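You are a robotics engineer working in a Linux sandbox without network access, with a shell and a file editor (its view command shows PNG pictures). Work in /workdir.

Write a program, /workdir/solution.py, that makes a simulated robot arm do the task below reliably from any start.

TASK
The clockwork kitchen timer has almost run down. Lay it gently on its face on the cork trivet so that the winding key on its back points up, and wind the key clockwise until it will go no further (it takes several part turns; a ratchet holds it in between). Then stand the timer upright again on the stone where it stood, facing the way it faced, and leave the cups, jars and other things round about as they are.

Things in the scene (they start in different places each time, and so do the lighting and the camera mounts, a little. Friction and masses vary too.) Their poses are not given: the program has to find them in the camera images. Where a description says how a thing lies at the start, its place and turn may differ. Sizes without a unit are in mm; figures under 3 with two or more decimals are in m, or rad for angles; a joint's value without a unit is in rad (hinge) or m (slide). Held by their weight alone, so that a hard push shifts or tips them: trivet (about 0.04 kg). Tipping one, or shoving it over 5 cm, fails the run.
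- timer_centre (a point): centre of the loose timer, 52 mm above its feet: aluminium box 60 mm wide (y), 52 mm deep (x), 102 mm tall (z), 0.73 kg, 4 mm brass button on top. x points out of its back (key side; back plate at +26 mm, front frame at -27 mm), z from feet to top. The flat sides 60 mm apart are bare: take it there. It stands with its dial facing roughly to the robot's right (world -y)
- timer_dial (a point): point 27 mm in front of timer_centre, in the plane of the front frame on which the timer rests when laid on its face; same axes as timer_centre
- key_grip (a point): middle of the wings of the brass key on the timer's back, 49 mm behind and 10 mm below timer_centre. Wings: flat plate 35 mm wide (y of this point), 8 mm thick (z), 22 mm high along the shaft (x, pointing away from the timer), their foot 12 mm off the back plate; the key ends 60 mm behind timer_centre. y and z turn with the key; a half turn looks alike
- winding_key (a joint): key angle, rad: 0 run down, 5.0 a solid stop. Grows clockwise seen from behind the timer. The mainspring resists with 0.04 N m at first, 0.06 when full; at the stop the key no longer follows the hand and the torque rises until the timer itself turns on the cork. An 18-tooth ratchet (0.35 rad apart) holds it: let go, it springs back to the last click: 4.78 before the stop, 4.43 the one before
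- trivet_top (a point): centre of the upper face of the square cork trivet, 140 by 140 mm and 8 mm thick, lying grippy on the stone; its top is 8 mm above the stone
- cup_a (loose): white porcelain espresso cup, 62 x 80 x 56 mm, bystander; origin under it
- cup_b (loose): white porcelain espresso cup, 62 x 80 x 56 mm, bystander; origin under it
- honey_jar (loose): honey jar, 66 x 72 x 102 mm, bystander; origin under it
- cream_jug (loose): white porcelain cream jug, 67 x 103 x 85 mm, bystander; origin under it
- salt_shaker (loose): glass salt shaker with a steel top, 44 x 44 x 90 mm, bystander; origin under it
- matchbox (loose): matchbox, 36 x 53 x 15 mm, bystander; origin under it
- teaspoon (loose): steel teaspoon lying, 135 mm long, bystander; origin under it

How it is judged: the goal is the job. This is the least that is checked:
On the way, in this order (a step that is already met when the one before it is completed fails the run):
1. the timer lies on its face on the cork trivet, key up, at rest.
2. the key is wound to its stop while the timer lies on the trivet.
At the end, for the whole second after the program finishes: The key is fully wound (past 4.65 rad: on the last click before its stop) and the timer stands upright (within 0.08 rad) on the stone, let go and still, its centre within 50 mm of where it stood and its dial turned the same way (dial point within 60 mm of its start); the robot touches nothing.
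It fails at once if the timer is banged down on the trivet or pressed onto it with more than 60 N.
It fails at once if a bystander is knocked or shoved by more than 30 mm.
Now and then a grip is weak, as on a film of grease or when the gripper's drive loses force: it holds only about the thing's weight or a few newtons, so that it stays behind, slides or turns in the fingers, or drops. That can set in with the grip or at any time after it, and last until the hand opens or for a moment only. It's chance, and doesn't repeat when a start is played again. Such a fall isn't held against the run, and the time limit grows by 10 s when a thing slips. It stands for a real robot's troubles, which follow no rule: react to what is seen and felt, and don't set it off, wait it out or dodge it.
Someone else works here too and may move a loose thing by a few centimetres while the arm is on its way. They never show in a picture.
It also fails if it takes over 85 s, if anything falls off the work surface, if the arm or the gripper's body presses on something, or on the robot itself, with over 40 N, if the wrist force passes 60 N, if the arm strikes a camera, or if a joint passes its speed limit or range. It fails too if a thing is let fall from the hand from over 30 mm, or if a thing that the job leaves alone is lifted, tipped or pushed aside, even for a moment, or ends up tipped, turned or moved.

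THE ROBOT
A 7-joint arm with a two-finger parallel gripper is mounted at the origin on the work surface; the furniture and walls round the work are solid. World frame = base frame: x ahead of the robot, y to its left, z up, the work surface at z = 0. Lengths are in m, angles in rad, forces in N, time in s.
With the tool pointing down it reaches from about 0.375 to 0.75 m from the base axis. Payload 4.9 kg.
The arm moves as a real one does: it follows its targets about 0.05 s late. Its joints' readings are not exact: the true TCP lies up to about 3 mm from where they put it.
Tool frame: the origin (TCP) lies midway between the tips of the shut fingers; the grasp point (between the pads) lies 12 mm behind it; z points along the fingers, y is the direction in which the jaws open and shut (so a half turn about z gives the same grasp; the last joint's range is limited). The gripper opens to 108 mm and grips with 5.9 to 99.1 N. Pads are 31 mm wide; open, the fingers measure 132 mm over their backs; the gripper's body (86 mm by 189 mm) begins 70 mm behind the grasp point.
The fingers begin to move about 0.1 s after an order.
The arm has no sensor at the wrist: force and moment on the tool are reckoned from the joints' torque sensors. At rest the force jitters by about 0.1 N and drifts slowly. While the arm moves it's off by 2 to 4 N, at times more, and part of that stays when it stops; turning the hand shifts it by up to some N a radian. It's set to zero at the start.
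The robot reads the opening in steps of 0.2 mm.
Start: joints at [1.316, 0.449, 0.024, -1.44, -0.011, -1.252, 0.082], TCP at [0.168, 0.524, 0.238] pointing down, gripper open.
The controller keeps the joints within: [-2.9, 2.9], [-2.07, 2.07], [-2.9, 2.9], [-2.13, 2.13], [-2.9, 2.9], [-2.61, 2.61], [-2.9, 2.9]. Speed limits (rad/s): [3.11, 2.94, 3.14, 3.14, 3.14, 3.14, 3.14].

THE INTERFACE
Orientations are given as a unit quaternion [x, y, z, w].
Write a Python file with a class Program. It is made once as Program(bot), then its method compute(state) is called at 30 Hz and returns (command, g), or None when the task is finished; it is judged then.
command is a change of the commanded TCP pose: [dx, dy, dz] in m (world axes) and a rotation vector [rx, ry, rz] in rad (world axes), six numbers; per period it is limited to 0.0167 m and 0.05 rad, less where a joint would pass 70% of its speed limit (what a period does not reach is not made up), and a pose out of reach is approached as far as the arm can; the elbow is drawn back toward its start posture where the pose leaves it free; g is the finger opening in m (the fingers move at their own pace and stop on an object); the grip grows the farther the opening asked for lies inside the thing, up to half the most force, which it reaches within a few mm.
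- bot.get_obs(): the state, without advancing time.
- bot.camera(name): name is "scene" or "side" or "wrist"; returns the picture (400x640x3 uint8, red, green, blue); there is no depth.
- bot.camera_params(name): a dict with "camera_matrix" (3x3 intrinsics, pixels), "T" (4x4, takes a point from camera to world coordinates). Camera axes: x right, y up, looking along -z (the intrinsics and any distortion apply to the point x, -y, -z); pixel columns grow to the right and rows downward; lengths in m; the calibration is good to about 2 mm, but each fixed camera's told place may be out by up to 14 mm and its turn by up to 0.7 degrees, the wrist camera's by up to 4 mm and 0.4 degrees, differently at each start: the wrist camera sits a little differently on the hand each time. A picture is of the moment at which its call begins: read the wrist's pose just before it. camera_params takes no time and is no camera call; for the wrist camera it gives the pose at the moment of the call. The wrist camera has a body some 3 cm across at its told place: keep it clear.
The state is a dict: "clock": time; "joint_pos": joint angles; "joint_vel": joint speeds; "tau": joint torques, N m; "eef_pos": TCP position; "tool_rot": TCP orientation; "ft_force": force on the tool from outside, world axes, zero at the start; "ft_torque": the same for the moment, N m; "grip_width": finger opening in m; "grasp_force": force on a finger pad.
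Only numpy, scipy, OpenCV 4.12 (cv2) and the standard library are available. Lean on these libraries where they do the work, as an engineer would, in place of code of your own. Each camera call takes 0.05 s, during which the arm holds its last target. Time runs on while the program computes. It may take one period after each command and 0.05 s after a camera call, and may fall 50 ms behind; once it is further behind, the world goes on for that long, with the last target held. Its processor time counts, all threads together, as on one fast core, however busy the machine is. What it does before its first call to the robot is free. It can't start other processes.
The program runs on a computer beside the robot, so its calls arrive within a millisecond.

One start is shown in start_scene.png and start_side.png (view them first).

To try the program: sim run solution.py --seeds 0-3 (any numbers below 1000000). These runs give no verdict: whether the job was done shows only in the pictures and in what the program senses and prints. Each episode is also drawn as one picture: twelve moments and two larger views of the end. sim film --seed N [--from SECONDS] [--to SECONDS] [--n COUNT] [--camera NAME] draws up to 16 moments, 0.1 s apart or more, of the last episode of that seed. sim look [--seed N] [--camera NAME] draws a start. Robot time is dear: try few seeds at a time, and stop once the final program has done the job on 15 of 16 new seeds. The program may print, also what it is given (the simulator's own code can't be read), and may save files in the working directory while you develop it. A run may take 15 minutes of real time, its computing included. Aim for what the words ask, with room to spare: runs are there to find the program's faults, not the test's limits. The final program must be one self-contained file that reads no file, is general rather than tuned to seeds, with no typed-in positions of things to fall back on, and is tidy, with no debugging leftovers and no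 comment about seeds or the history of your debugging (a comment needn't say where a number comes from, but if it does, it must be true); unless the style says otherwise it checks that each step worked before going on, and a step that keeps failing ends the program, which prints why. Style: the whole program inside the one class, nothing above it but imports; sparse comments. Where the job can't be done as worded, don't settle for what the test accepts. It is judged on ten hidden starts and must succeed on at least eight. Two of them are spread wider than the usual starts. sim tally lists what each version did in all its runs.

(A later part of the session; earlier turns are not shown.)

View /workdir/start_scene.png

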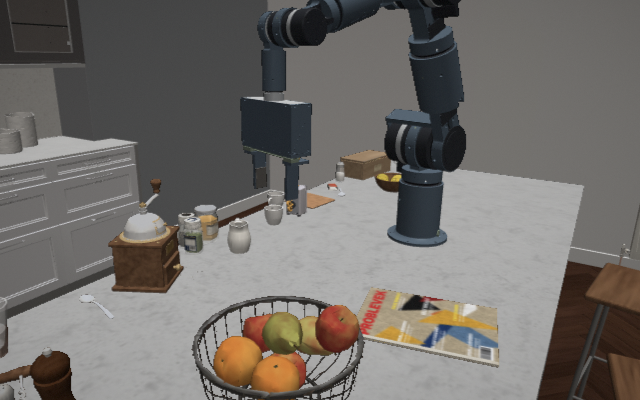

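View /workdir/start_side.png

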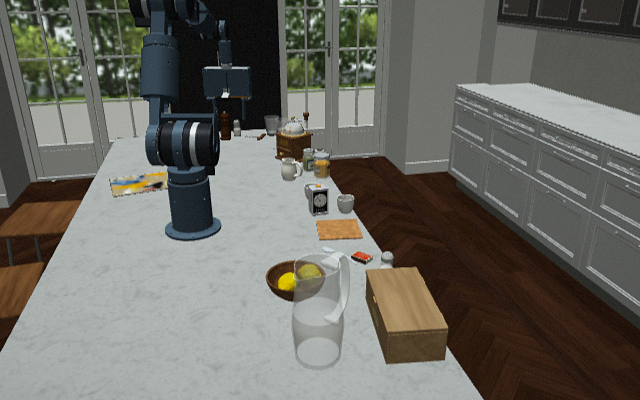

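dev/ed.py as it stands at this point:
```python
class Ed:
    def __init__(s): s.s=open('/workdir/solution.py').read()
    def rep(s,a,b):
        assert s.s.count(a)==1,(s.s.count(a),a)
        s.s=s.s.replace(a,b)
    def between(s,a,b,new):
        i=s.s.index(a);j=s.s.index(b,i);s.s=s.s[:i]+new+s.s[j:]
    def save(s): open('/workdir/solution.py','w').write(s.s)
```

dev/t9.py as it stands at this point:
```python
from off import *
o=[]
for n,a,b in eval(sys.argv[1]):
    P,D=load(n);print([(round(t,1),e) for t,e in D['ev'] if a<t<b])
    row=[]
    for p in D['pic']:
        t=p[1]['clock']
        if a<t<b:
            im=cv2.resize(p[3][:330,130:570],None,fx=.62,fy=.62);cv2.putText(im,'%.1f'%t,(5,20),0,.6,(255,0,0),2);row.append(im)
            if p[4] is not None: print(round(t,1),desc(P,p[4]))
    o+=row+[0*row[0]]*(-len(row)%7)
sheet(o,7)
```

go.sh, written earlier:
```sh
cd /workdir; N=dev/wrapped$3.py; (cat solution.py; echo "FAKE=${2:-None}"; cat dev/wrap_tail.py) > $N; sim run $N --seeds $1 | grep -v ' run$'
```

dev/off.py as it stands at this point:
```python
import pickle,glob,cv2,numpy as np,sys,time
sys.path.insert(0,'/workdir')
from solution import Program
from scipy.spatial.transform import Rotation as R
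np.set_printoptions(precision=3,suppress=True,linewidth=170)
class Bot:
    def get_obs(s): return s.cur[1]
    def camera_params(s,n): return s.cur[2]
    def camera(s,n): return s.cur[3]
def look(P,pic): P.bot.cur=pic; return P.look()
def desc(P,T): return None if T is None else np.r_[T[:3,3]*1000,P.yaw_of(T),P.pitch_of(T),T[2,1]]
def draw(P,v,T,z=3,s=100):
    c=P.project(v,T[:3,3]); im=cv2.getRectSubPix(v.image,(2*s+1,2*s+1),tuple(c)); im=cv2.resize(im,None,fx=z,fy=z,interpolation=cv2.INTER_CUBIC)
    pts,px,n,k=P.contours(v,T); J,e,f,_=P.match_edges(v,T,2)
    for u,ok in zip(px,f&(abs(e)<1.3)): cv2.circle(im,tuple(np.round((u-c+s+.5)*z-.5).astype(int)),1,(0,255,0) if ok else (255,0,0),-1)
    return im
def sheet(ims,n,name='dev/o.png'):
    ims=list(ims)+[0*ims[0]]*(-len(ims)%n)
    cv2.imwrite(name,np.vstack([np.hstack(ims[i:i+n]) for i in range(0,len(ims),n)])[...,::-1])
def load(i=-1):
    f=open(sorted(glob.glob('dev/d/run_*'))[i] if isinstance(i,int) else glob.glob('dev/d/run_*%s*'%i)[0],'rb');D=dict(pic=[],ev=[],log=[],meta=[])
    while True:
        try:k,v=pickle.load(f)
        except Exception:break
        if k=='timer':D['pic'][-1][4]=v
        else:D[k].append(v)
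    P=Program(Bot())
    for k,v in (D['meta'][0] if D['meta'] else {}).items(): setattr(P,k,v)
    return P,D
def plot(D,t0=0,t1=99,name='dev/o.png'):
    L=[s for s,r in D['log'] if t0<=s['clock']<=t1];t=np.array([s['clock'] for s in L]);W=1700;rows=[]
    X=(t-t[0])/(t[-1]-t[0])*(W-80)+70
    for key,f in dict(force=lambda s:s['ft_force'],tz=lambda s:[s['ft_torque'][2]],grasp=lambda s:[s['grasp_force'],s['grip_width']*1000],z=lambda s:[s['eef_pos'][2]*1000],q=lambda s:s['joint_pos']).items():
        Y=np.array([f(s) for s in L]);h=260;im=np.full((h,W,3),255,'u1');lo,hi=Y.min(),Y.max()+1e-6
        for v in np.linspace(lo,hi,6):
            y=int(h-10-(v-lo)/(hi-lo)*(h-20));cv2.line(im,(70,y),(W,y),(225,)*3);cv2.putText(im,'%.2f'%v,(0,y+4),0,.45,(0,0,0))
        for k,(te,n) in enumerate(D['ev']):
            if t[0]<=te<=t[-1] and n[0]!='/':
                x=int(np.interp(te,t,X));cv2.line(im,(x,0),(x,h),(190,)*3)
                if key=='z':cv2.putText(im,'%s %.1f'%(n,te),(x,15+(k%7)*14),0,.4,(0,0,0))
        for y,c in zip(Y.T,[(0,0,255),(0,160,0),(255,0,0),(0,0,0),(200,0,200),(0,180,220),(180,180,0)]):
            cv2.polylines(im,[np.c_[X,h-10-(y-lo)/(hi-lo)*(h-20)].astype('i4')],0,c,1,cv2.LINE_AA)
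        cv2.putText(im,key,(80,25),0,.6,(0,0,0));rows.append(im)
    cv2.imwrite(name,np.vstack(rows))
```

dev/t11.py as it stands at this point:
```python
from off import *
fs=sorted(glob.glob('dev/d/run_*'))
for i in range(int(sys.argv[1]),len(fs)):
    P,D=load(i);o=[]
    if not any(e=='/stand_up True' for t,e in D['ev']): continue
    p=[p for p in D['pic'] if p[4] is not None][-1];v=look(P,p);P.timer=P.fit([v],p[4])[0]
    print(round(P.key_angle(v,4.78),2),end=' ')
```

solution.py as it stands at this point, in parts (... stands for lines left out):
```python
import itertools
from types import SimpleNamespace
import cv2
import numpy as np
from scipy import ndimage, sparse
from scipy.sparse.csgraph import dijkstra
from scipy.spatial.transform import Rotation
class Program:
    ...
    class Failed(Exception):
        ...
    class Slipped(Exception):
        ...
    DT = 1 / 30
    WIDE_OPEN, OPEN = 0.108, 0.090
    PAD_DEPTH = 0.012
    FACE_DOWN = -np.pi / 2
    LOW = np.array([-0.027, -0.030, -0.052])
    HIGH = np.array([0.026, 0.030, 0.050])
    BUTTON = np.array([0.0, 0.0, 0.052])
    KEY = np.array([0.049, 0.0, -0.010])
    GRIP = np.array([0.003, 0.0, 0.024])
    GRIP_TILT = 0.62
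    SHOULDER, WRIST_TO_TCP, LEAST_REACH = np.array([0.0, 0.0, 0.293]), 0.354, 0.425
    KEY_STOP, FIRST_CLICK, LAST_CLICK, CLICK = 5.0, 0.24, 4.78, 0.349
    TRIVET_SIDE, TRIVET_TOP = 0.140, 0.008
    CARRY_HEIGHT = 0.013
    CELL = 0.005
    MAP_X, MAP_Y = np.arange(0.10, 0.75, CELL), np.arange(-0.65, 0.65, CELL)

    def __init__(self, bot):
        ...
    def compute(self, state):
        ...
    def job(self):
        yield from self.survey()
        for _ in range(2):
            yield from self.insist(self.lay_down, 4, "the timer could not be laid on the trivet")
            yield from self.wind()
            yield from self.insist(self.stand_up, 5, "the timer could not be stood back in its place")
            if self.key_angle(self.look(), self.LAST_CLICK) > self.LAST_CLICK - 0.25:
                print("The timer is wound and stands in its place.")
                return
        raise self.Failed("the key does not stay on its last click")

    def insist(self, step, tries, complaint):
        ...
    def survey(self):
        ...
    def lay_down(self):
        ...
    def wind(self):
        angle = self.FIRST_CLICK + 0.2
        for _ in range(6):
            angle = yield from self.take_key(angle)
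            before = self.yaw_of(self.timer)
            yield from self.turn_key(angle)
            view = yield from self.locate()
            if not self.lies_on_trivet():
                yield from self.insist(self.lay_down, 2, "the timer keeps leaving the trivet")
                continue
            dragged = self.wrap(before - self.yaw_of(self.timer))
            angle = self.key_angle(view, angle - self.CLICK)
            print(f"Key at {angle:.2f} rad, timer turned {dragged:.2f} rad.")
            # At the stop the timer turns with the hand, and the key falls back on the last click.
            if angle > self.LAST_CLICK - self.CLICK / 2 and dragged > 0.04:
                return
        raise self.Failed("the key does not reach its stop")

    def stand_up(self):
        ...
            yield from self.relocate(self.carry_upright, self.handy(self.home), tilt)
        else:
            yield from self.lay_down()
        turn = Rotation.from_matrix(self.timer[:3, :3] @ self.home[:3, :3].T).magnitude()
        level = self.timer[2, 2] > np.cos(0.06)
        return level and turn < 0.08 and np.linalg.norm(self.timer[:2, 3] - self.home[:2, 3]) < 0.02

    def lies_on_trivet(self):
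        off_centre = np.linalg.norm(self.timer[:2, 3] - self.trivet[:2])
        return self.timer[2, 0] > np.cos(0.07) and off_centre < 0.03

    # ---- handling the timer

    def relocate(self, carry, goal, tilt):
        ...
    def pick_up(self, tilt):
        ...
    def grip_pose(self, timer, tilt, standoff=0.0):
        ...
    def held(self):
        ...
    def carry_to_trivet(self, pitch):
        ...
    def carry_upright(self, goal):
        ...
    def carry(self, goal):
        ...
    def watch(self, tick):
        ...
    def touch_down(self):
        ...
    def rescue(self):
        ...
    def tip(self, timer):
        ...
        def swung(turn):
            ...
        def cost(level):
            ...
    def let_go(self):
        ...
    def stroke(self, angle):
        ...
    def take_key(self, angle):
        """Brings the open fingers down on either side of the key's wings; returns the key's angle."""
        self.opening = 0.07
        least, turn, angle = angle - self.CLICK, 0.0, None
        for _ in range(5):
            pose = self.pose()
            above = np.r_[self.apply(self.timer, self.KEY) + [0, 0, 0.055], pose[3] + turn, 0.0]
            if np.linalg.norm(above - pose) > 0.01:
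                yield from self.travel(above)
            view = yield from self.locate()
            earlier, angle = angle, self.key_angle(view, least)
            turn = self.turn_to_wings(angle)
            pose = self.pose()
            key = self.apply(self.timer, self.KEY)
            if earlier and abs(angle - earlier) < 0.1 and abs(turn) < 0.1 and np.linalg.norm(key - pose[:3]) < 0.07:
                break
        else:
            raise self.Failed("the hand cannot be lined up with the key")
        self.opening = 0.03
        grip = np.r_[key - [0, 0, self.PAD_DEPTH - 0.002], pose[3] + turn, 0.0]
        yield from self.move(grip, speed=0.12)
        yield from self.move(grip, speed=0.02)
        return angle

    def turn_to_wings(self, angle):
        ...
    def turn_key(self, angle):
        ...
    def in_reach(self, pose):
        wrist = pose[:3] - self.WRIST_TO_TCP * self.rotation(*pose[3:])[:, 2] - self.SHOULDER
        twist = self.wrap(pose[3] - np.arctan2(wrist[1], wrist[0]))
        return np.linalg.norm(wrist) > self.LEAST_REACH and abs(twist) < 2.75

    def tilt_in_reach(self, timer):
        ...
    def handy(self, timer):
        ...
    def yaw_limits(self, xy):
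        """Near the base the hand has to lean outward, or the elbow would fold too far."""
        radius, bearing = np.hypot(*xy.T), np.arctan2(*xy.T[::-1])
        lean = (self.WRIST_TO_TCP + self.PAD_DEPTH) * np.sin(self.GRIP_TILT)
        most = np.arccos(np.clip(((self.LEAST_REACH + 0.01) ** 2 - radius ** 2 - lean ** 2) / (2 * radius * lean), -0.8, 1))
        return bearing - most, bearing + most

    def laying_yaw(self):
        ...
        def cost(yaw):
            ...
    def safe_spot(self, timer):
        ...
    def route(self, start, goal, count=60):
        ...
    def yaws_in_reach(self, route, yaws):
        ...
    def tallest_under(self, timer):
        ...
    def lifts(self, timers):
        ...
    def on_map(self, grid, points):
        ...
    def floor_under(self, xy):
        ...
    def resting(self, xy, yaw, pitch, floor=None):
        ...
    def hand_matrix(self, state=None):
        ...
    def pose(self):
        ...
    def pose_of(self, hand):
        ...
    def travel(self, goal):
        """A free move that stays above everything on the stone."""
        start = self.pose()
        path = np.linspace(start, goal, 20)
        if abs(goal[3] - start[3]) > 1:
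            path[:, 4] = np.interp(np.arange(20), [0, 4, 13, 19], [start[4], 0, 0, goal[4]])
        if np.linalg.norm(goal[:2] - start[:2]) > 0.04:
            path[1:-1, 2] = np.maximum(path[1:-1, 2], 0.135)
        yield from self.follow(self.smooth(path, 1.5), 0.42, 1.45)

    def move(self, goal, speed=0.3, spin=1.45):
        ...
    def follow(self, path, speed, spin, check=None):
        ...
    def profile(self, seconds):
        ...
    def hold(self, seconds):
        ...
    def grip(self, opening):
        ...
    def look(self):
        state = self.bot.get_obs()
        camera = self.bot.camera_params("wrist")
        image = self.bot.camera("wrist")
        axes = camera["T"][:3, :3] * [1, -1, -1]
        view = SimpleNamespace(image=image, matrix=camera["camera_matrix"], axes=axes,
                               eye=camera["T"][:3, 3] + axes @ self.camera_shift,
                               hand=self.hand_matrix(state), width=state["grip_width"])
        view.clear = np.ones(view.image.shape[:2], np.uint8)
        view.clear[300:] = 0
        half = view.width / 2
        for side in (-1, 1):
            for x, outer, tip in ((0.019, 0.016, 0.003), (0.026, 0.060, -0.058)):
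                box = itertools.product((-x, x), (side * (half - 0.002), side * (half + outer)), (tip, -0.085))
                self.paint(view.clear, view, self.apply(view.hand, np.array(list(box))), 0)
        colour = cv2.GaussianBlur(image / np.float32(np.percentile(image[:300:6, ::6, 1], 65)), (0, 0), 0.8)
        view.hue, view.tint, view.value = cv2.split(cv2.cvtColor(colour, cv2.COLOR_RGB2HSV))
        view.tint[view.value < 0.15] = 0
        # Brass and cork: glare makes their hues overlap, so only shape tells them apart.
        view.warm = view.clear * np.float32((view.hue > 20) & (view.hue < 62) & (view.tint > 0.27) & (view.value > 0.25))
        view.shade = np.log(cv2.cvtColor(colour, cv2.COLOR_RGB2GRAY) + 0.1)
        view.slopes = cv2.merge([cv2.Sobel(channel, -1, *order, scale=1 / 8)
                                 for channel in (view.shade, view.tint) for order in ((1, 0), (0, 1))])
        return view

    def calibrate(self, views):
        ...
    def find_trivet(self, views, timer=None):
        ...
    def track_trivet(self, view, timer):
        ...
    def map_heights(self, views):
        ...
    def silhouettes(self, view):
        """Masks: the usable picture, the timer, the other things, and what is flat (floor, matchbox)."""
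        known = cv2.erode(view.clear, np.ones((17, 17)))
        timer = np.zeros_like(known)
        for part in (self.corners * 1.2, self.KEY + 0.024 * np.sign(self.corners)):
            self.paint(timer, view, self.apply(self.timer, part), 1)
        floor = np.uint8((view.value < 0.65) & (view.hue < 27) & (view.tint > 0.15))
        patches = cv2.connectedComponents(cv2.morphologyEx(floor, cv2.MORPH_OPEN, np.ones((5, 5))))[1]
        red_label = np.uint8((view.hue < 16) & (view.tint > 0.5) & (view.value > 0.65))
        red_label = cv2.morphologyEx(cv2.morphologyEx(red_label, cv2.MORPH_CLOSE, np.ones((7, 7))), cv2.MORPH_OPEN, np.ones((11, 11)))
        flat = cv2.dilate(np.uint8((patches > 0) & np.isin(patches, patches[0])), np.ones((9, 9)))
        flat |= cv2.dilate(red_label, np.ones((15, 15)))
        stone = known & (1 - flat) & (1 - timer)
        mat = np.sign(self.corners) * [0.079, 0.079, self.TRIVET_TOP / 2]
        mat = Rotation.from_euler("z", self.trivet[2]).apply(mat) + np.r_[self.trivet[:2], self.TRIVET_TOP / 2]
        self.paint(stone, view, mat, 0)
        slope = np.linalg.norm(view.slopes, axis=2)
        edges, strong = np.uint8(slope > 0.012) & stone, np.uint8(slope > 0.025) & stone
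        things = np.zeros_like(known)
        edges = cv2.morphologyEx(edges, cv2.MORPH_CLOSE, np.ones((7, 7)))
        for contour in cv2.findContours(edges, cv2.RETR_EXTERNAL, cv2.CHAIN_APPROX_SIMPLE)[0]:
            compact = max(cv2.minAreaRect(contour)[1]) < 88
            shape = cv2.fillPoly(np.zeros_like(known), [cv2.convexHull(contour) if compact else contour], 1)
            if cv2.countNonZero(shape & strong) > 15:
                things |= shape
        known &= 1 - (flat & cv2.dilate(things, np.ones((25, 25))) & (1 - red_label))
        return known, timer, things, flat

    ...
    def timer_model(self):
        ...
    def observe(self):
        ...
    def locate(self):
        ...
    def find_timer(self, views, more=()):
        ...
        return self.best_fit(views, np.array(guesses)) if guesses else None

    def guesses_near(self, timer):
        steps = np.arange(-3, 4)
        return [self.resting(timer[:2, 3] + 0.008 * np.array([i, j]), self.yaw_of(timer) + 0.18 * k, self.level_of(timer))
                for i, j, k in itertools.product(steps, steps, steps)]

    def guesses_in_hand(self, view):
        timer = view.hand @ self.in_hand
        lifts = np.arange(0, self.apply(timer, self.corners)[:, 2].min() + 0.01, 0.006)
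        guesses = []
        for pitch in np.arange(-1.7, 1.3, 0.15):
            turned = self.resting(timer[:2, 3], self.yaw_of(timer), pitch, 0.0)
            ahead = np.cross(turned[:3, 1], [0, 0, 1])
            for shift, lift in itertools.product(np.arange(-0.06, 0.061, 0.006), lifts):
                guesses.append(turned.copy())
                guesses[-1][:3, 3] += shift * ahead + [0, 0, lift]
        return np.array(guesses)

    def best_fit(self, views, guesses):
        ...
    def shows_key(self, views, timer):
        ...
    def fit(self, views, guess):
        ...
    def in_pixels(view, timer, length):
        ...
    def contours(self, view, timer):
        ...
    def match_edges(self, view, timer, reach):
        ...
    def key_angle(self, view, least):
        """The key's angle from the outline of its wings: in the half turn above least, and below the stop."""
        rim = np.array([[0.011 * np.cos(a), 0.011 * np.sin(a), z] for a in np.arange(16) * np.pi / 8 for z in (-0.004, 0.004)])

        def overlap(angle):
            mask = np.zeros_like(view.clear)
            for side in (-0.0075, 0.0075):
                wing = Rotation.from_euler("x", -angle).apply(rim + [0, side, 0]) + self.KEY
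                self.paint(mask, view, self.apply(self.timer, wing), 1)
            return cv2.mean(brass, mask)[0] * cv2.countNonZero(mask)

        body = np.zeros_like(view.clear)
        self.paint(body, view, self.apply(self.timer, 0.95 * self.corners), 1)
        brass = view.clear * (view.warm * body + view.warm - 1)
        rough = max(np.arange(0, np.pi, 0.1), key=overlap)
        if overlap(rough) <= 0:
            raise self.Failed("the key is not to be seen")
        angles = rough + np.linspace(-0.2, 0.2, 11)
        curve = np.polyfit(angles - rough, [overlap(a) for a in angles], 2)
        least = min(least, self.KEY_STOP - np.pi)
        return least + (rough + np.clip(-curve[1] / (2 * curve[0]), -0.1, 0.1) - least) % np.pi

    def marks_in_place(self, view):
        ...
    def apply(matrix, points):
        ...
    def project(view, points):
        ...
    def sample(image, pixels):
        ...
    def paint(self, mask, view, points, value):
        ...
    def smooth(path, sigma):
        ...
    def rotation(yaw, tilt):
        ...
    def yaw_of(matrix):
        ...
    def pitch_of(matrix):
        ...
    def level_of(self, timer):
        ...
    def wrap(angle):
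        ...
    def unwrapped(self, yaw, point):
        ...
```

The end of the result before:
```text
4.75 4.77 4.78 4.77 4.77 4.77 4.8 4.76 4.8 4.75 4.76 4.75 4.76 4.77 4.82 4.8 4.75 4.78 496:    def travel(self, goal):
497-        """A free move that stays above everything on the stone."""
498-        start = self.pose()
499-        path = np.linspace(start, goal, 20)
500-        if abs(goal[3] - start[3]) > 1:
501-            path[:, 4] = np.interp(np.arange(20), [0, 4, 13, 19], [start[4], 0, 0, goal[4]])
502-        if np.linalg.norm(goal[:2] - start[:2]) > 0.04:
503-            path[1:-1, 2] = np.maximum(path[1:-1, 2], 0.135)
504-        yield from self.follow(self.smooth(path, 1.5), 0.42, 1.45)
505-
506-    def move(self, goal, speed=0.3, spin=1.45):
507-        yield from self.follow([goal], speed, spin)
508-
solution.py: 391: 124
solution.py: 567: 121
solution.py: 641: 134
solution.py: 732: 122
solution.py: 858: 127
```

```bash
cd /workdir; for l in 391 567 641 732 858; do sed -n ${l}p solution.py; done; python3 - <<'E'
import sys;sys.path.insert(0,'dev')
from ed import Ed
e=Ed();rep=e.rep
rep("        most = np.arccos(np.clip(((self.LEAST_REACH + 0.01) ** 2 - radius ** 2 - lean ** 2) / (2 * radius * lean), -0.8, 1))\n",
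"        cosine = ((self.LEAST_REACH + 0.01) ** 2 - radius ** 2 - lean ** 2) / (2 * radius * lean)\n        most = np.arccos(np.clip(cosine, -0.8, 1))\n")
rep("        view.warm = view.clear * np.float32((view.hue > 20) & (view.hue < 62) & (view.tint > 0.27) & (view.value > 0.25))",
"        warm = (view.hue > 20) & (view.hue < 62) & (view.tint > 0.27) & (view.value > 0.25)\n        view.warm = view.clear * np.float32(warm)")
rep("        red_label = cv2.morphologyEx(cv2.morphologyEx(red_label, cv2.MORPH_CLOSE, np.ones((7, 7))), cv2.MORPH_OPEN, np.ones((11, 11)))",
"        red_label = cv2.morphologyEx(red_label, cv2.MORPH_CLOSE, np.ones((7, 7)))\n        red_label = cv2.morphologyEx(red_label, cv2.MORPH_OPEN, np.ones((11, 11)))")
e.between("        steps = np.arange(-3, 4)","    def guesses_in_hand",'''        yaw, level = self.yaw_of(timer), self.level_of(timer)
        return [self.resting(timer[:2, 3] + [0.008 * i, 0.008 * j], yaw + 0.18 * k, level)
                for i, j, k in itertools.product(range(-3, 4), repeat=3)]

''')
rep("        rim = np.array([[0.011 * np.cos(a), 0.011 * np.sin(a), z] for a in np.arange(16) * np.pi / 8 for z in (-0.004, 0.004)])",
"        rim = np.array([[0.011 * np.cos(a), 0.011 * np.sin(a), z]\n                        for a in np.arange(16) * np.pi / 8 for z in (-0.004, 0.004)])")
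rep("        angle = self.FIRST_CLICK + 0.2\n","        # Almost run down, the key starts within its first half turn.\n        angle = self.FIRST_CLICK + self.CLICK / 2\n")
rep("            if earlier and abs(angle - earlier) < 0.1 and abs(turn) < 0.1 and np","            confirmed = earlier is not None and abs(angle - earlier) < 0.1\n            if confirmed and abs(turn) < 0.1 and np")
e.save()
E
bash dev/go.sh 17 "(1,3.0,99,'t',4.0)" a;  bash dev/go.sh 18 "(2,0.0,99,'t',4.0)" a; bash dev/go.sh 3 "None;Program.LEAST_REACH=0.53" a
```

```text
        most = np.arccos(np.clip(((self.LEAST_REACH + 0.01) ** 2 - radius ** 2 - lean ** 2) / (2 * radius * lean), -0.8, 1))
        view.warm = view.clear * np.float32((view.hue > 20) & (view.hue < 62) & (view.tint > 0.27) & (view.value > 0.25))
        red_label = cv2.morphologyEx(cv2.morphologyEx(red_label, cv2.MORPH_CLOSE, np.ones((7, 7))), cv2.MORPH_OPEN, np.ones((11, 11)))
        return [self.resting(timer[:2, 3] + 0.008 * np.array([i, j]), self.yaw_of(timer) + 0.18 * k, self.level_of(timer))
        rim = np.array([[0.011 * np.cos(a), 0.011 * np.sin(a), z] for a in np.arange(16) * np.pi / 8 for z in (-0.004, 0.004)])
seed 17: ran (50.78 s, 1.05 s of it while the program computed)
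  peaks (forces smoothed over 0.04 s; joint_speed as a share of its limit): {'wrist_N': 17.81, 'joint_speed': 0.69}
  printed:
    dev/d/run_1799215282040.pkl
    The timer slipped.
    Key at 3.37 rad, timer turned -0.00 rad.
    Key at 4.77 rad, timer turned 0.16 rad.
    The timer is wound and stands in its place.
    lay_down@4.0 rescue@12.2 /lay_down False@14.3 lay_down@14.3 wind@22.2 stand_up@35.4
seed 17 drawn, picture: /workdir/pics/film_37_17.png
seed 18: ran (52.98 s, 1.02 s of it while the program computed)
  peaks (forces smoothed over 0.04 s; joint_speed as a share of its limit): {'wrist_N': 15.83, 'joint_speed': 0.69}; upsets: ['trivet was moved 35 mm at 12.1 s']
  printed:
    dev/d/run_1799215325196.pkl
    Key at 3.73 rad, timer turned 0.00 rad.
    Key at 4.75 rad, timer turned 0.14 rad.
    The timer slipped.
    The timer is wound and stands in its place.
    lay_down@4.0 wind@18.2 stand_up@31.2 rescue@36.8 /stand_up False@40.1 stand_up@40.1
seed 18 drawn, picture: /workdir/pics/film_38_18.png
seed 3: ran (5.91 s, 0.54 s of it while the program computed)
  peaks (forces smoothed over 0.04 s; joint_speed as a share of its limit): {'wrist_N': 3.57, 'joint_speed': 0.44}
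  printed:
    dev/d/run_1799215377587.pkl
    Giving up: the timer lies so that the hand cannot take it by its sides
    lay_down@4.0
seed 3 drawn, picture: /workdir/pics/film_39_3.png
```

```bash
cd /workdir; bash dev/go.sh 3 "None;o1=Program.in_reach;o2=Program.yaw_limits;Program.in_reach=lambda s,p:o1(s,p) and not(p[1]>.05 and p[3]>1.5 and p[4]>.1);Program.yaw_limits=lambda s,xy:(o2(s,xy)[0],np.minimum(o2(s,xy)[1],1.3))" a;  bash dev/go.sh 19 "(1,4.9,99,'t',4.0)" a; cd /workdir; bash dev/go.sh 20 "(2,3.6,99,'t',0.0008)" a
```

```text
seed 3: stopped at 55.45 s: the program stopped with an error, or used up its computing time (55.45 s, 1.02 s of it while the program computed)
  peaks (forces smoothed over 0.04 s; joint_speed as a share of its limit): {'wrist_N': 21.19, 'joint_speed': 0.69}; upsets: ['trivet was moved 25 mm at 5.4 s']
  printed:
    Traceback (most recent call last):
      File "/workdir/dev/wrappeda.py", line 982, in compute
        s.out('log',(st,r))
        ~~~~~^^^^^^^^^^^^^^
      File "/workdir/dev/wrappeda.py", line 955, in out
        def out(s,k,v): pickle.dump((k,v),s.f); s.f.flush()
                                                ~~~~~~~~~^^
    OSError: [Errno 27] File too large
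    dev/d/run_1799215392228.pkl
    Key at 3.38 rad, timer turned -0.00 rad.
    Key at 4.77 rad, timer turned 0.13 rad.
    Traceback (most recent call last):
      File "/workdir/dev/wrappeda.py", line 969, in compute
        try: r=super().compute(st)
               ~~~~~~~~~~~~~~~^^^^
      File "/workdir/dev/wrappeda.py", line 55, in compute
        return next(self.steps, None)
      File "/workdir/dev/wrappeda.py", line 67, in job
        yield from self.insist(self.stand_up, 5, "the timer could not be stood back in its place")
      File "/workdir/dev/wrappeda.py", line 75, in insist
        if (yield from step()):
            ^^^^^^^^^^^^^^^^^
      File "/workdir/dev/wrappeda.py", line 960, in g
        e(n); r=yield from f(*a,**k); e('/'+n+' '+(str(r) if isinstance(r,(bool,np.bool_)) else ''))
                ^^^^^^^^^^^^^^^^^^^^
      File "/workdir/dev/wrappeda.py", line 123, in stand_up
        yield from self.relocate(self.carry, self.home, min(tilt, self.tilt_in_reach(self.home)))
      File "/workdir/dev/wrappeda.py", line 140, in relocate
        if (yield from self.pick_up(tilt)):
            ^^^^^^^^^^^^^^^^^^^^^^^^^^^^^
      File "/workdir/dev/wrappeda.py", line 960, in g
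        e(n); r=yield from f(*a,**k); e('/'+n+' '+(str(r) if isinstance(r,(bool,np.bool_)) else ''))
                ^^^^^^^^^^^^^^^^^^^^
      File "/workdir/dev/wrappeda.py", line 155, in pick_up
        if self.observe() is None:
           ~~~~~~~~~~~~^^
      File "/workdir/dev/wrappeda.py", line 965, in observe
        v=super().observe(*a,**k); s.out('timer',s.timer.copy()) if v else print('not seen',s.state['clock']); return v
      File "/workdir/dev/wrappeda.py", line 695, in observe
        view = self.look()
      File "/workdir/dev/wrappeda.py", line 554, in look
        image = self.bot.camera("wrist")
      File "/workdir/dev/wrappeda.py", line 948, in camera
        im=s.bot.camera(n); s.out('pic',[n,s.st,s.p,im,None]); return im
                            ~~~~~^^^^^^^^^^^^^^^^^^^^^^^^^^^^
      File "/workdir/dev/wrappeda.py", line 955, in out
        def out(s,k,v): pickle.dump((k,v),s.f); s.f.flush()
                        ~~~~~~~~~~~^^^^^^^^^^^
    OSError: [Errno 27] File too large
    
    Exception ignored in: <_io.BufferedWriter name='dev/d/run_1799215392228.pkl'>
    OSError: [Errno 27] File too large
seed 3 drawn, picture: /workdir/pics/film_40_3.png
seed 19: stopped at 53.27 s: the program stopped with an error, or used up its computing time (53.27 s, 1.23 s of it while the program computed)
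  peaks (forces smoothed over 0.04 s; joint_speed as a share of its limit): {'wrist_N': 16.19, 'joint_speed': 0.69}
  printed:
    Traceback (most recent call last):
      File "/workdir/dev/wrappeda.py", line 982, in compute
        s.out('log',(st,r))
        ~~~~~^^^^^^^^^^^^^^
      File "/workdir/dev/wrappeda.py", line 955, in out
        def out(s,k,v): pickle.dump((k,v),s.f); s.f.flush()
                                                ~~~~~~~~~^^
    OSError: [Errno 27] File too large
    dev/d/run_1799215435028.pkl
    The timer slipped.
    Key at 3.38 rad, timer turned -0.00 rad.
    Key at 4.77 rad, timer turned 0.13 rad.
    Traceback (most recent call last):
      File "/workdir/dev/wrappeda.py", line 969, in compute
        try: r=super().compute(st)
               ~~~~~~~~~~~~~~~^^^^
      File "/workdir/dev/wrappeda.py", line 55, in compute
        return next(self.steps, None)
      File "/workdir/dev/wrappeda.py", line 67, in job
        yield from self.insist(self.stand_up, 5, "the timer could not be stood back in its place")
      File "/workdir/dev/wrappeda.py", line 75, in insist
        if (yield from step()):
            ^^^^^^^^^^^^^^^^^
      File "/workdir/dev/wrappeda.py", line 960, in g
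        e(n); r=yield from f(*a,**k); e('/'+n+' '+(str(r) if isinstance(r,(bool,np.bool_)) else ''))
                ^^^^^^^^^^^^^^^^^^^^
      File "/workdir/dev/wrappeda.py", line 125, in stand_up
        yield from self.relocate(self.carry_upright, self.handy(self.home), tilt)
      File "/workdir/dev/wrappeda.py", line 142, in relocate
        yield from carry(goal)
      File "/workdir/dev/wrappeda.py", line 199, in carry_upright
        yield from self.carry(goal)
      File "/workdir/dev/wrappeda.py", line 960, in g
        e(n); r=yield from f(*a,**k); e('/'+n+' '+(str(r) if isinstance(r,(bool,np.bool_)) else ''))
                ^^^^^^^^^^^^^^^^^^^^
      File "/workdir/dev/wrappeda.py", line 219, in carry
        yield from self.follow(path, 0.22, 1.1, self.watch)
      File "/workdir/dev/wrappeda.py", line 524, in follow
        if check and check(tick):
                     ~~~~~^^^^^^
      File "/workdir/dev/wrappeda.py", line 227, in watch
        if (jolt or tick % 7 == 0) and self.marks_in_place(self.look()) < 0.5 * self.marks_at_pickup:
                                                           ~~~~~~~~~^^
      File "/workdir/dev/wrappeda.py", line 554, in look
        image = self.bot.camera("wrist")
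      File "/workdir/dev/wrappeda.py", line 948, in camera
        im=s.bot.camera(n); s.out('pic',[n,s.st,s.p,im,None]); return im
                            ~~~~~^^^^^^^^^^^^^^^^^^^^^^^^^^^^
      File "/workdir/dev/wrappeda.py", line 955, in out
        def out(s,k,v): pickle.dump((k,v),s.f); s.f.flush()
                        ~~~~~~~~~~~^^^^^^^^^^^
    OSError: [Errno 27] File too large
    
    Exception ignored in: <_io.BufferedWriter name='dev/d/run_1799215435028.pkl'>
    OSError: [Errno 27] File too large
seed 19 drawn, picture: /workdir/pics/film_41_19.png
seed 20: ran (52.46 s, 0.81 s of it while the program computed)
  peaks (forces smoothed over 0.04 s; joint_speed as a share of its limit): {'wrist_N': 16.98, 'joint_speed': 0.69}; upsets: ['trivet was moved 26 mm at 11.1 s']
  printed:
    dev/d/run_1799215488315.pkl
    Key at 3.37 rad, timer turned -0.00 rad.
    Key at 4.78 rad, timer turned 0.14 rad.
    The timer slipped.
    The timer is wound and stands in its place.
    lay_down@4.0 wind@18.1 stand_up@31.2 rescue@40.4 /stand_up False@42.6 stand_up@42.6
seed 20 drawn, picture: /workdir/pics/film_42_20.png
```

```bash
cd /workdir; sed -i "s/s.out('pic',\[n,s.st,s.p,im,None\])/s.out('pic',[n,s.st,s.p,cv2.imencode('.jpg',im,[1,97])[1],None])/" dev/wrap_tail.py
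sed -i "s/        if k=='timer':/        if k=='pic' and v[3].ndim<3: v[3]=cv2.imdecode(v[3],1)\n        if k=='timer':/" dev/off.py
bash dev/go.sh 3 "None;o1=Program.in_reach;o2=Program.yaw_limits;Program.in_reach=lambda s,p:o1(s,p) and not(p[1]>.05 and p[3]>1.5 and p[4]>.1);Program.yaw_limits=lambda s,xy:(o2(s,xy)[0],np.minimum(o2(s,xy)[1],1.3))" a
cat > dev/t12.py <<'E'
from off import *
fs=sorted(glob.glob('dev/d/run_*'));lim=np.array([2.9,2.07,2.9,2.13,2.9,2.61,2.9]);sp=np.array([3.11,2.94]+[3.14]*5)
for i in range(int(sys.argv[1]),len(fs)):
    P,D=load(i);L=[s for s,r in D['log']];q=np.array([s['joint_pos'] for s in L]);v=abs(np.array([s['joint_vel'] for s in L]))/sp
    m=(lim-abs(q));k=np.unravel_index(m.argmin(),m.shape);j=np.unravel_index(v.argmax(),v.shape)
    ev=lambda t:[e for te,e in D['ev'] if te<=t and e[0]!='/'][-1]
    last=[p[4] for p in D['pic'] if p[4] is not None];first=[p[4] for p in D['pic'] if p[4] is not None and p[1]['eef_pos'][2]<.075]
    print(fs[i][-10:-4],'margin %.2f j%d %s'%(m.min(),k[1]+1,ev(L[k[0]]['clock'])),'| j7 %.2f'%m[:,6].min(),'| speed %.2f j%d %s'%(v.max(),j[1]+1,ev(L[j[0]]['clock'])),first and (desc(P,last[-1])-desc(P,first[0]))[:5].round(2))
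E
python3 dev/t12.py 9; python3 dev/t9.py "[('435028',13.5,22),('325196',36,41)]"
```

View /workdir/dev/o.png

```text
seed 3: ran (62.63 s, 1.44 s of it while the program computed)
  peaks (forces smoothed over 0.04 s; joint_speed as a share of its limit): {'wrist_N': 21.37, 'joint_speed': 0.69}; upsets: ['trivet was moved 25 mm at 5.4 s']
  printed:
    dev/d/run_1799215544881.pkl
    Key at 3.37 rad, timer turned -0.00 rad.
    Key at 4.78 rad, timer turned 0.14 rad.
    Giving up: the key is not to be seen
    lay_down@4.0 /lay_down False@13.7 lay_down@13.7 wind@26.2 stand_up@39.6 /stand_up False@53.7 stand_up@53.7
seed 3 drawn, picture: /workdir/pics/film_43_3.png
726743 margin 0.06 j4 carry | j7 0.47 | speed 0.69 j7 pick_up [0.99 0.12 0.46 0.01 0.  ]
726748 margin 0.05 j4 carry | j7 0.37 | speed 0.69 j7 take_key [  -1.04 -365.34  -17.98   -1.25   -1.57]
726831 margin 0.07 j4 carry | j7 0.47 | speed 0.69 j7 pick_up [ 0.95 -0.25 -0.91 -0.01  0.  ]
726960 margin 0.03 j4 pick_up | j7 0.37 | speed 0.69 j7 pick_up [1.07 0.45 0.47 0.01 0.  ]
827932 margin 0.04 j4 pick_up | j7 0.38 | speed 0.69 j7 pick_up [ 1.26  0.61 -0.99  0.01  0.  ]
827936 margin 0.08 j4 carry | j7 0.46 | speed 0.69 j7 pick_up [ 1.06 -0.01 -0.1   0.01  0.  ]
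828079 margin 0.07 j4 carry | j7 0.39 | speed 0.69 j7 pick_up [1.3  0.   0.41 0.01 0.  ]
828086 margin 0.06 j4 carry | j7 0.45 | speed 0.69 j7 pick_up [ 1.27 -1.43 -1.06  0.    0.  ]
907556 margin 0.07 j4 carry | j7 0.49 | speed 0.69 j7 pick_up [ 0.54 -0.95 -1.79 -0.02  0.  ]
963108 margin 0.03 j4 carry | j7 0.57 | speed 0.69 j7 pick_up [ 0.06 -0.23  0.27 -0.    0.  ]
008817 margin 0.07 j4 pick_up | j7 0.39 | speed 0.69 j7 pick_up [-0.34 -0.25  0.09  0.   -0.  ]
055266 margin 0.15 j4 pick_up | j7 0.51 | speed 0.69 j7 pick_up [ 1.92 -1.8  -2.23 -0.   -0.  ]
282040 margin 0.05 j4 pick_up | j7 0.37 | speed 0.69 j7 pick_up [ 1.45  0.31 -0.43 -0.    0.  ]
325196 margin 0.07 j4 carry | j7 0.42 | speed 0.69 j7 pick_up [ 1.05 -0.53 -0.22  0.    0.  ]
377587 margin 0.58 j4 survey | j7 2.04 | speed 0.44 j7 survey []
392228 margin 0.08 j4 pick_up | j7 0.41 | speed 0.69 j7 pick_up [ 1.54 -2.63 -6.68 -0.43  0.  ]
435028 margin 0.05 j4 pick_up | j7 0.50 | speed 0.69 j7 pick_up [ 120.86 -512.31  -15.99    0.32   -1.57]
488315 margin 0.05 j4 pick_up | j7 0.35 | speed 0.69 j7 pick_up [ 0.66 -1.66 -1.92  0.02 -0.  ]
544881 margin 0.08 j4 pick_up | j7 0.41 | speed 0.69 j7 pick_up [-0.29 -0.08 -2.49  0.   -0.  ]
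[(15.9, '/carry '), (15.9, 'carry'), (16.8, 'rescue'), (17.1, 'tip'), (18.3, '/tip '), (18.6, '/rescue '), (18.6, 'let_go'), (20.4, '/let_go '), (20.4, '/lay_down False'), (20.4, 'lay_down'), (20.4, 'pick_up')]
20.4 [ 455.792 -214.62    55.214    1.721   -0.      -0.   ]
21.0 [ 454.646 -213.31    59.15     1.722   -0.      -0.   ]
21.8 [ 454.707 -213.214   59.225    1.717   -0.      -0.   ]
[(36.3, '/pick_up True'), (36.3, 'carry'), (36.8, 'rescue'), (37.1, 'tip'), (38.1, '/tip '), (38.4, '/rescue '), (38.4, 'let_go'), (40.1, '/let_go '), (40.1, '/stand_up False'), (40.1, 'stand_up'), (40.1, 'pick_up')]
36.3 [ 371.49  -235.213   36.131    1.062   -1.571    0.   ]
40.1 [ 369.807 -238.507   34.234    1.064   -1.571    0.   ]
40.4 [ 369.83  -238.608   34.39     1.063   -1.571    0.   ]
```

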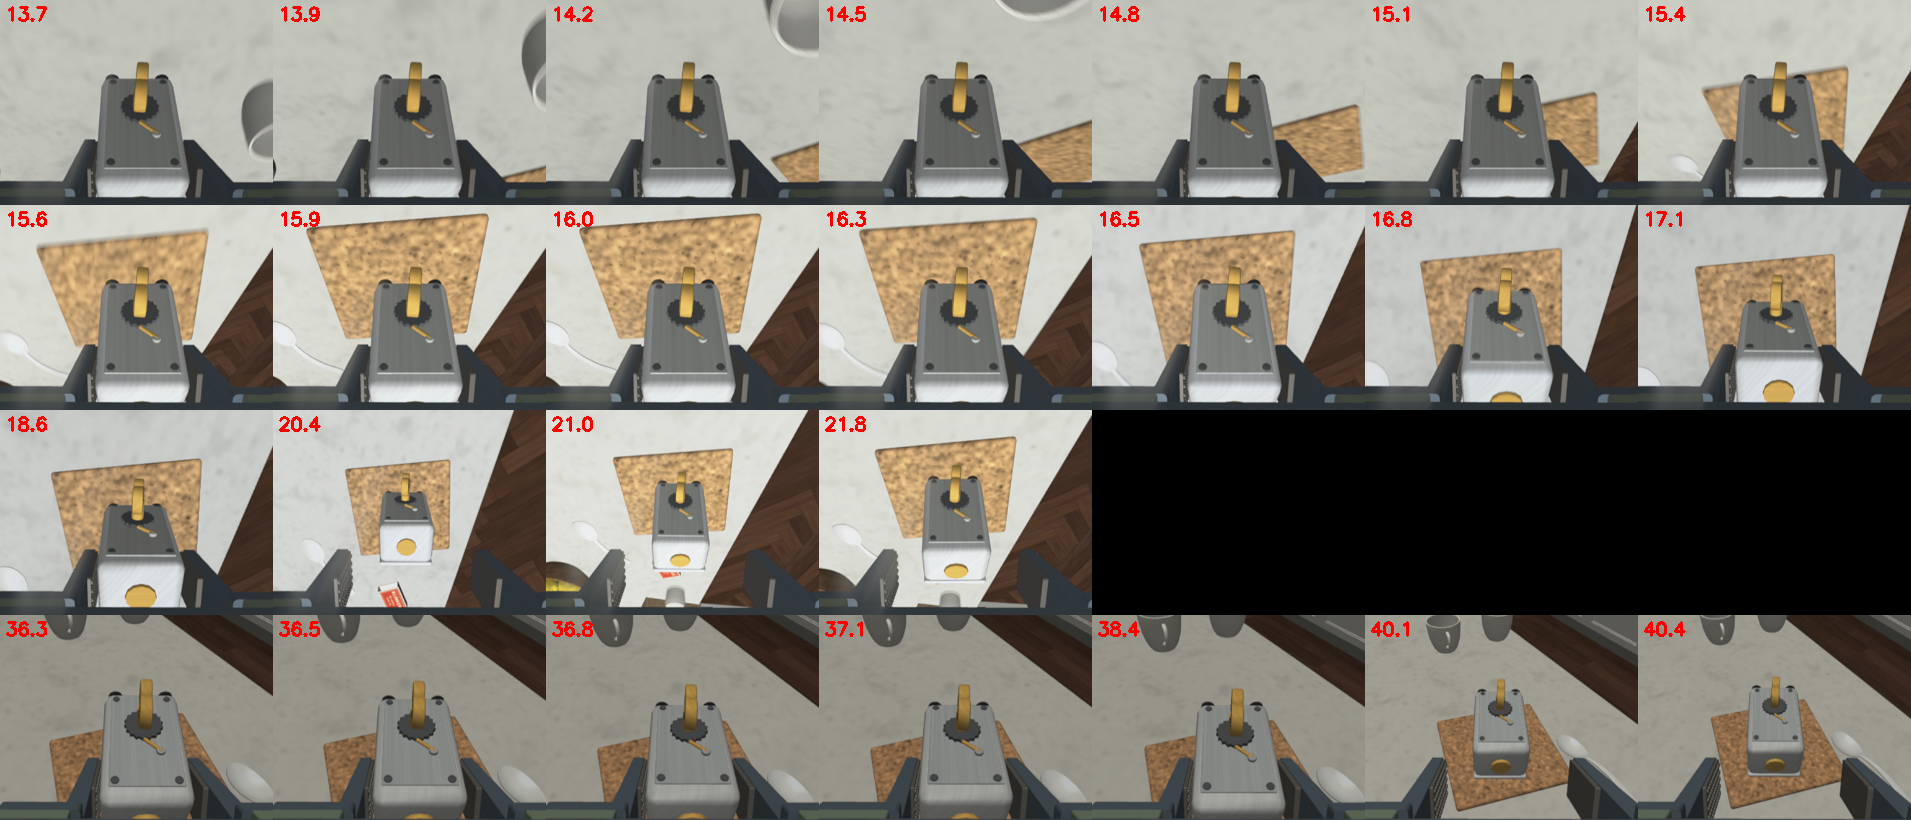

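```bash
cd /workdir; cat > dev/t13.py <<'E'
from off import *
fs=sorted(glob.glob('dev/d/run_*'));A=[]
for i in range(9,len(fs)):
    P,D=load(i)
    for s,r in D['log'][::3]:
        H=P.hand_matrix(s);w=H[:3,3]-.354*H[:3,2]-[0,0,.293];A.append([np.linalg.norm(w),s['joint_pos'][3],s['joint_pos'][4],np.hypot(*H[:2,3]),s['grasp_force']>30,P.pose_of(H)[4]])
A=np.array(A)
for lo in np.arange(.38,.5,.01):
    m=(A[:,0]>=lo)&(A[:,0]<lo+.01)
    if m.any(): k=A[m][A[m,1].argmin()];print(round(lo,2),m.sum(),A[m,1].min().round(2),A[m,1].max().round(2),k)
E
python3 dev/t13.py
```

```text
0.4 2 -2.1 -2.09 [ 0.408 -2.101  0.413  0.422  0.    -0.324]
0.41 10 -2.1 -2.06 [ 0.411 -2.102  0.31   0.422  0.    -0.264]
0.42 21 -2.09 -2.02 [ 0.422 -2.086  0.232  0.427  0.    -0.226]
0.43 588 -2.1 -1.87 [ 0.434 -2.097 -0.446  0.331  1.     0.623]
0.44 522 -2.08 -1.86 [ 0.444 -2.081 -0.538  0.368  1.     0.624]
0.45 706 -2.05 -1.84 [ 0.456 -2.048 -0.564  0.389  1.     0.623]
0.46 339 -2.01 -1.82 [ 0.465 -2.01  -0.466  0.369  1.     0.619]
0.47 496 -2.01 -1.8 [ 0.47  -2.008 -0.584  0.411  1.     0.623]
0.48 479 -1.98 -1.77 [ 0.486 -1.98  -0.629  0.426  0.     0.621]
0.49 359 -1.97 -1.77 [ 0.49  -1.969 -0.62   0.427  0.     0.619]
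```

```bash
cd /workdir; python3 - <<'E'
import sys;sys.path.insert(0,'dev')
from ed import Ed
e=Ed();rep=e.rep
rep("0.354, 0.425","0.354, 0.42")
rep("        return np.linalg.norm(wrist) > self.LEAST_REACH and abs(twist) < 2.75",
"""        # The wrist is offset sideways, so a hand leaning to the left needs more distance.
        extra = 0.04 * max(0, np.sin(pose[4]) * np.sin(twist))
        return np.linalg.norm(wrist) > self.LEAST_REACH + extra and abs(twist) < 2.75""")
rep("(self.LEAST_REACH + 0.01) ** 2","(self.LEAST_REACH + 0.03) ** 2")
rep("""            path[:, 4] = np.interp(np.arange(20), [0, 4, 13, 19], [start[4], 0, 0, goal[4]])
""","""            path[:, 3] = np.interp(np.arange(20), [0, 16], [start[3], goal[3]])
            path[:, 4] = np.interp(np.arange(20), [0, 3, 14, 19], [start[4], 0, 0, goal[4]])
""")
rep("self.smooth(path, 1.5), 0.42, 1.45)","self.smooth(path, 1.5), 0.42, 1.35)")
rep("            if self.key_angle(self.look(), self.LAST_CLICK) > self.LAST_CLICK - 0.25:\n","            if not self.seen_unwound():\n")
rep("    def lies_on_trivet(self):",'''    def seen_unwound(self):
        """Whether the key has left its last click; this shows only from behind the timer."""
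        view = self.look()
        eye = self.apply(np.linalg.inv(self.timer), view.eye)
        return eye[0] > eye[2] * 0.7 and self.key_angle(view, self.LAST_CLICK) < self.LAST_CLICK - 0.25

    def lies_on_trivet(self):''')
e.save()
E
python3 - <<'E'
import sys;sys.path.insert(0,'dev')
from off import *
fs=sorted(glob.glob('dev/d/run_*'))
for i in range(9,len(fs)):
    P,D=load(i)
    if not any(e=='/stand_up True' for t,e in D['ev']): continue
    p=[p for p in D['pic'] if p[4] is not None][-1];v=look(P,p);P.timer=p[4];eye=P.apply(np.linalg.inv(P.timer),v.eye)
    print(round(eye[0]/eye[2],2),P.seen_unwound(),end=' | ')
E
bash dev/go.sh 100-107 | grep -v drawn; cd /workdir; python3 dev/t12.py 28
```

```text
1.12 False | 1.08 False | 1.11 False | 1.1 False | 1.11 False | 1.12 False | 1.13 False | 1.11 False | 1.12 False | 1.12 False | 1.13 False | 1.09 False | 1.12 False | 1.1 False | 0.28 False | seed 100: ran (42.99 s, 0.59 s of it while the program computed)
  peaks (forces smoothed over 0.04 s; joint_speed as a share of its limit): {'wrist_N': 15.74, 'joint_speed': 0.68}
  printed:
    dev/d/run_1799215632420.pkl
    Key at 3.73 rad, timer turned -0.00 rad.
    Key at 4.76 rad, timer turned 0.13 rad.
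    The timer is wound and stands in its place.
    lay_down@4.0 wind@15.6 stand_up@28.7
seed 101: ran (46.03 s, 0.55 s of it while the program computed)
  peaks (forces smoothed over 0.04 s; joint_speed as a share of its limit): {'wrist_N': 15.89, 'joint_speed': 0.69}
  printed:
    dev/d/run_1799215632447.pkl
    Key at 3.37 rad, timer turned -0.00 rad.
    Key at 4.78 rad, timer turned 0.12 rad.
    The timer is wound and stands in its place.
    lay_down@4.0 wind@17.7 stand_up@30.8
seed 102: ran (48.67 s, 0.55 s of it while the program computed)
  peaks (forces smoothed over 0.04 s; joint_speed as a share of its limit): {'wrist_N': 17.26, 'joint_speed': 0.69}; upsets: ['trivet was moved 26 mm at 13.6 s']
  printed:
    dev/d/run_1799215632492.pkl
    Key at 3.73 rad, timer turned 0.00 rad.
    Key at 4.77 rad, timer turned 0.12 rad.
    The timer is wound and stands in its place.
    lay_down@4.0 /pick_up False@7.4 /lay_down False@8.6 lay_down@8.6 wind@20.2 stand_up@33.3
seed 103: ran (50.38 s, 0.59 s of it while the program computed)
  peaks (forces smoothed over 0.04 s; joint_speed as a share of its limit): {'wrist_N': 15.26, 'joint_speed': 0.69}; upsets: ['trivet was moved 18 mm at 13.1 s']
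  printed:
    dev/d/run_1799215632511.pkl
    Key at 3.73 rad, timer turned 0.00 rad.
    Key at 4.77 rad, timer turned 0.11 rad.
    The timer is wound and stands in its place.
    lay_down@4.0 wind@19.6 stand_up@32.6
seed 104: ran (46.72 s, 0.5 s of it while the program computed)
  peaks (forces smoothed over 0.04 s; joint_speed as a share of its limit): {'wrist_N': 16.36, 'joint_speed': 0.69}
  printed:
    dev/d/run_1799215677806.pkl
    Key at 3.37 rad, timer turned -0.00 rad.
    Key at 4.77 rad, timer turned 0.14 rad.
    The timer is wound and stands in its place.
    lay_down@4.0 wind@17.7 stand_up@30.9
seed 105: ran (47.43 s, 0.51 s of it while the program computed)
  peaks (forces smoothed over 0.04 s; joint_speed as a share of its limit): {'wrist_N': 14.1, 'joint_speed': 0.62}; upsets: ['trivet was moved 29 mm at 11.7 s']
  printed:
    dev/d/run_1799215679194.pkl
    Key at 3.37 rad, timer turned 0.00 rad.
    Key at 4.77 rad, timer turned 0.12 rad.
    The timer is wound and stands in its place.
    lay_down@4.0 wind@18.0 stand_up@31.2
seed 106: ran (47.36 s, 1.14 s of it while the program computed)
  peaks (forces smoothed over 0.04 s; joint_speed as a share of its limit): {'wrist_N': 15.8, 'joint_speed': 0.69}
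  printed:
    dev/d/run_1799215682811.pkl
    Key at 3.73 rad, timer turned -0.00 rad.
    Key at 4.77 rad, timer turned 0.15 rad.
    The timer is wound and stands in its place.
    lay_down@4.0 wind@18.6 stand_up@31.8
seed 107: ran (47.38 s, 0.51 s of it while the program computed)
  peaks (forces smoothed over 0.04 s; joint_speed as a share of its limit): {'wrist_N': 17.44, 'joint_speed': 0.69}
  printed:
    dev/d/run_1799215682930.pkl
    Key at 3.37 rad, timer turned -0.00 rad.
    Key at 4.77 rad, timer turned 0.12 rad.
    The timer is wound and stands in its place.
    lay_down@4.0 wind@18.3 stand_up@31.5
632420 margin 0.22 j4 carry | j7 0.50 | speed 0.68 j7 pick_up [ 1.55  0.33 -0.29 -0.    0.  ]
632447 margin 0.08 j4 carry | j7 0.38 | speed 0.69 j7 pick_up [ 1.18 -0.31  0.31 -0.    0.  ]
632492 margin 0.07 j4 take_key | j7 0.32 | speed 0.69 j7 pick_up [ 1.6  -0.81 -1.56 -0.    0.  ]
632511 margin 0.10 j4 carry | j7 0.43 | speed 0.69 j7 pick_up [ 0.65  0.68  0.7  -0.    0.  ]
677806 margin 0.10 j4 carry | j7 0.45 | speed 0.69 j7 pick_up [1.28 1.25 0.38 0.   0.  ]
679194 margin 0.12 j4 carry | j7 0.54 | speed 0.62 j7 pick_up [ 1.21 -0.56 -0.79  0.   -0.  ]
682811 margin 0.07 j4 carry | j7 0.41 | speed 0.69 j7 pick_up [-0.21  0.45  1.61  0.    0.06]
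682930 margin 0.12 j4 carry | j7 0.42 | speed 0.69 j7 pick_up [ 1.28 -0.19 -0.96  0.    0.  ]
```

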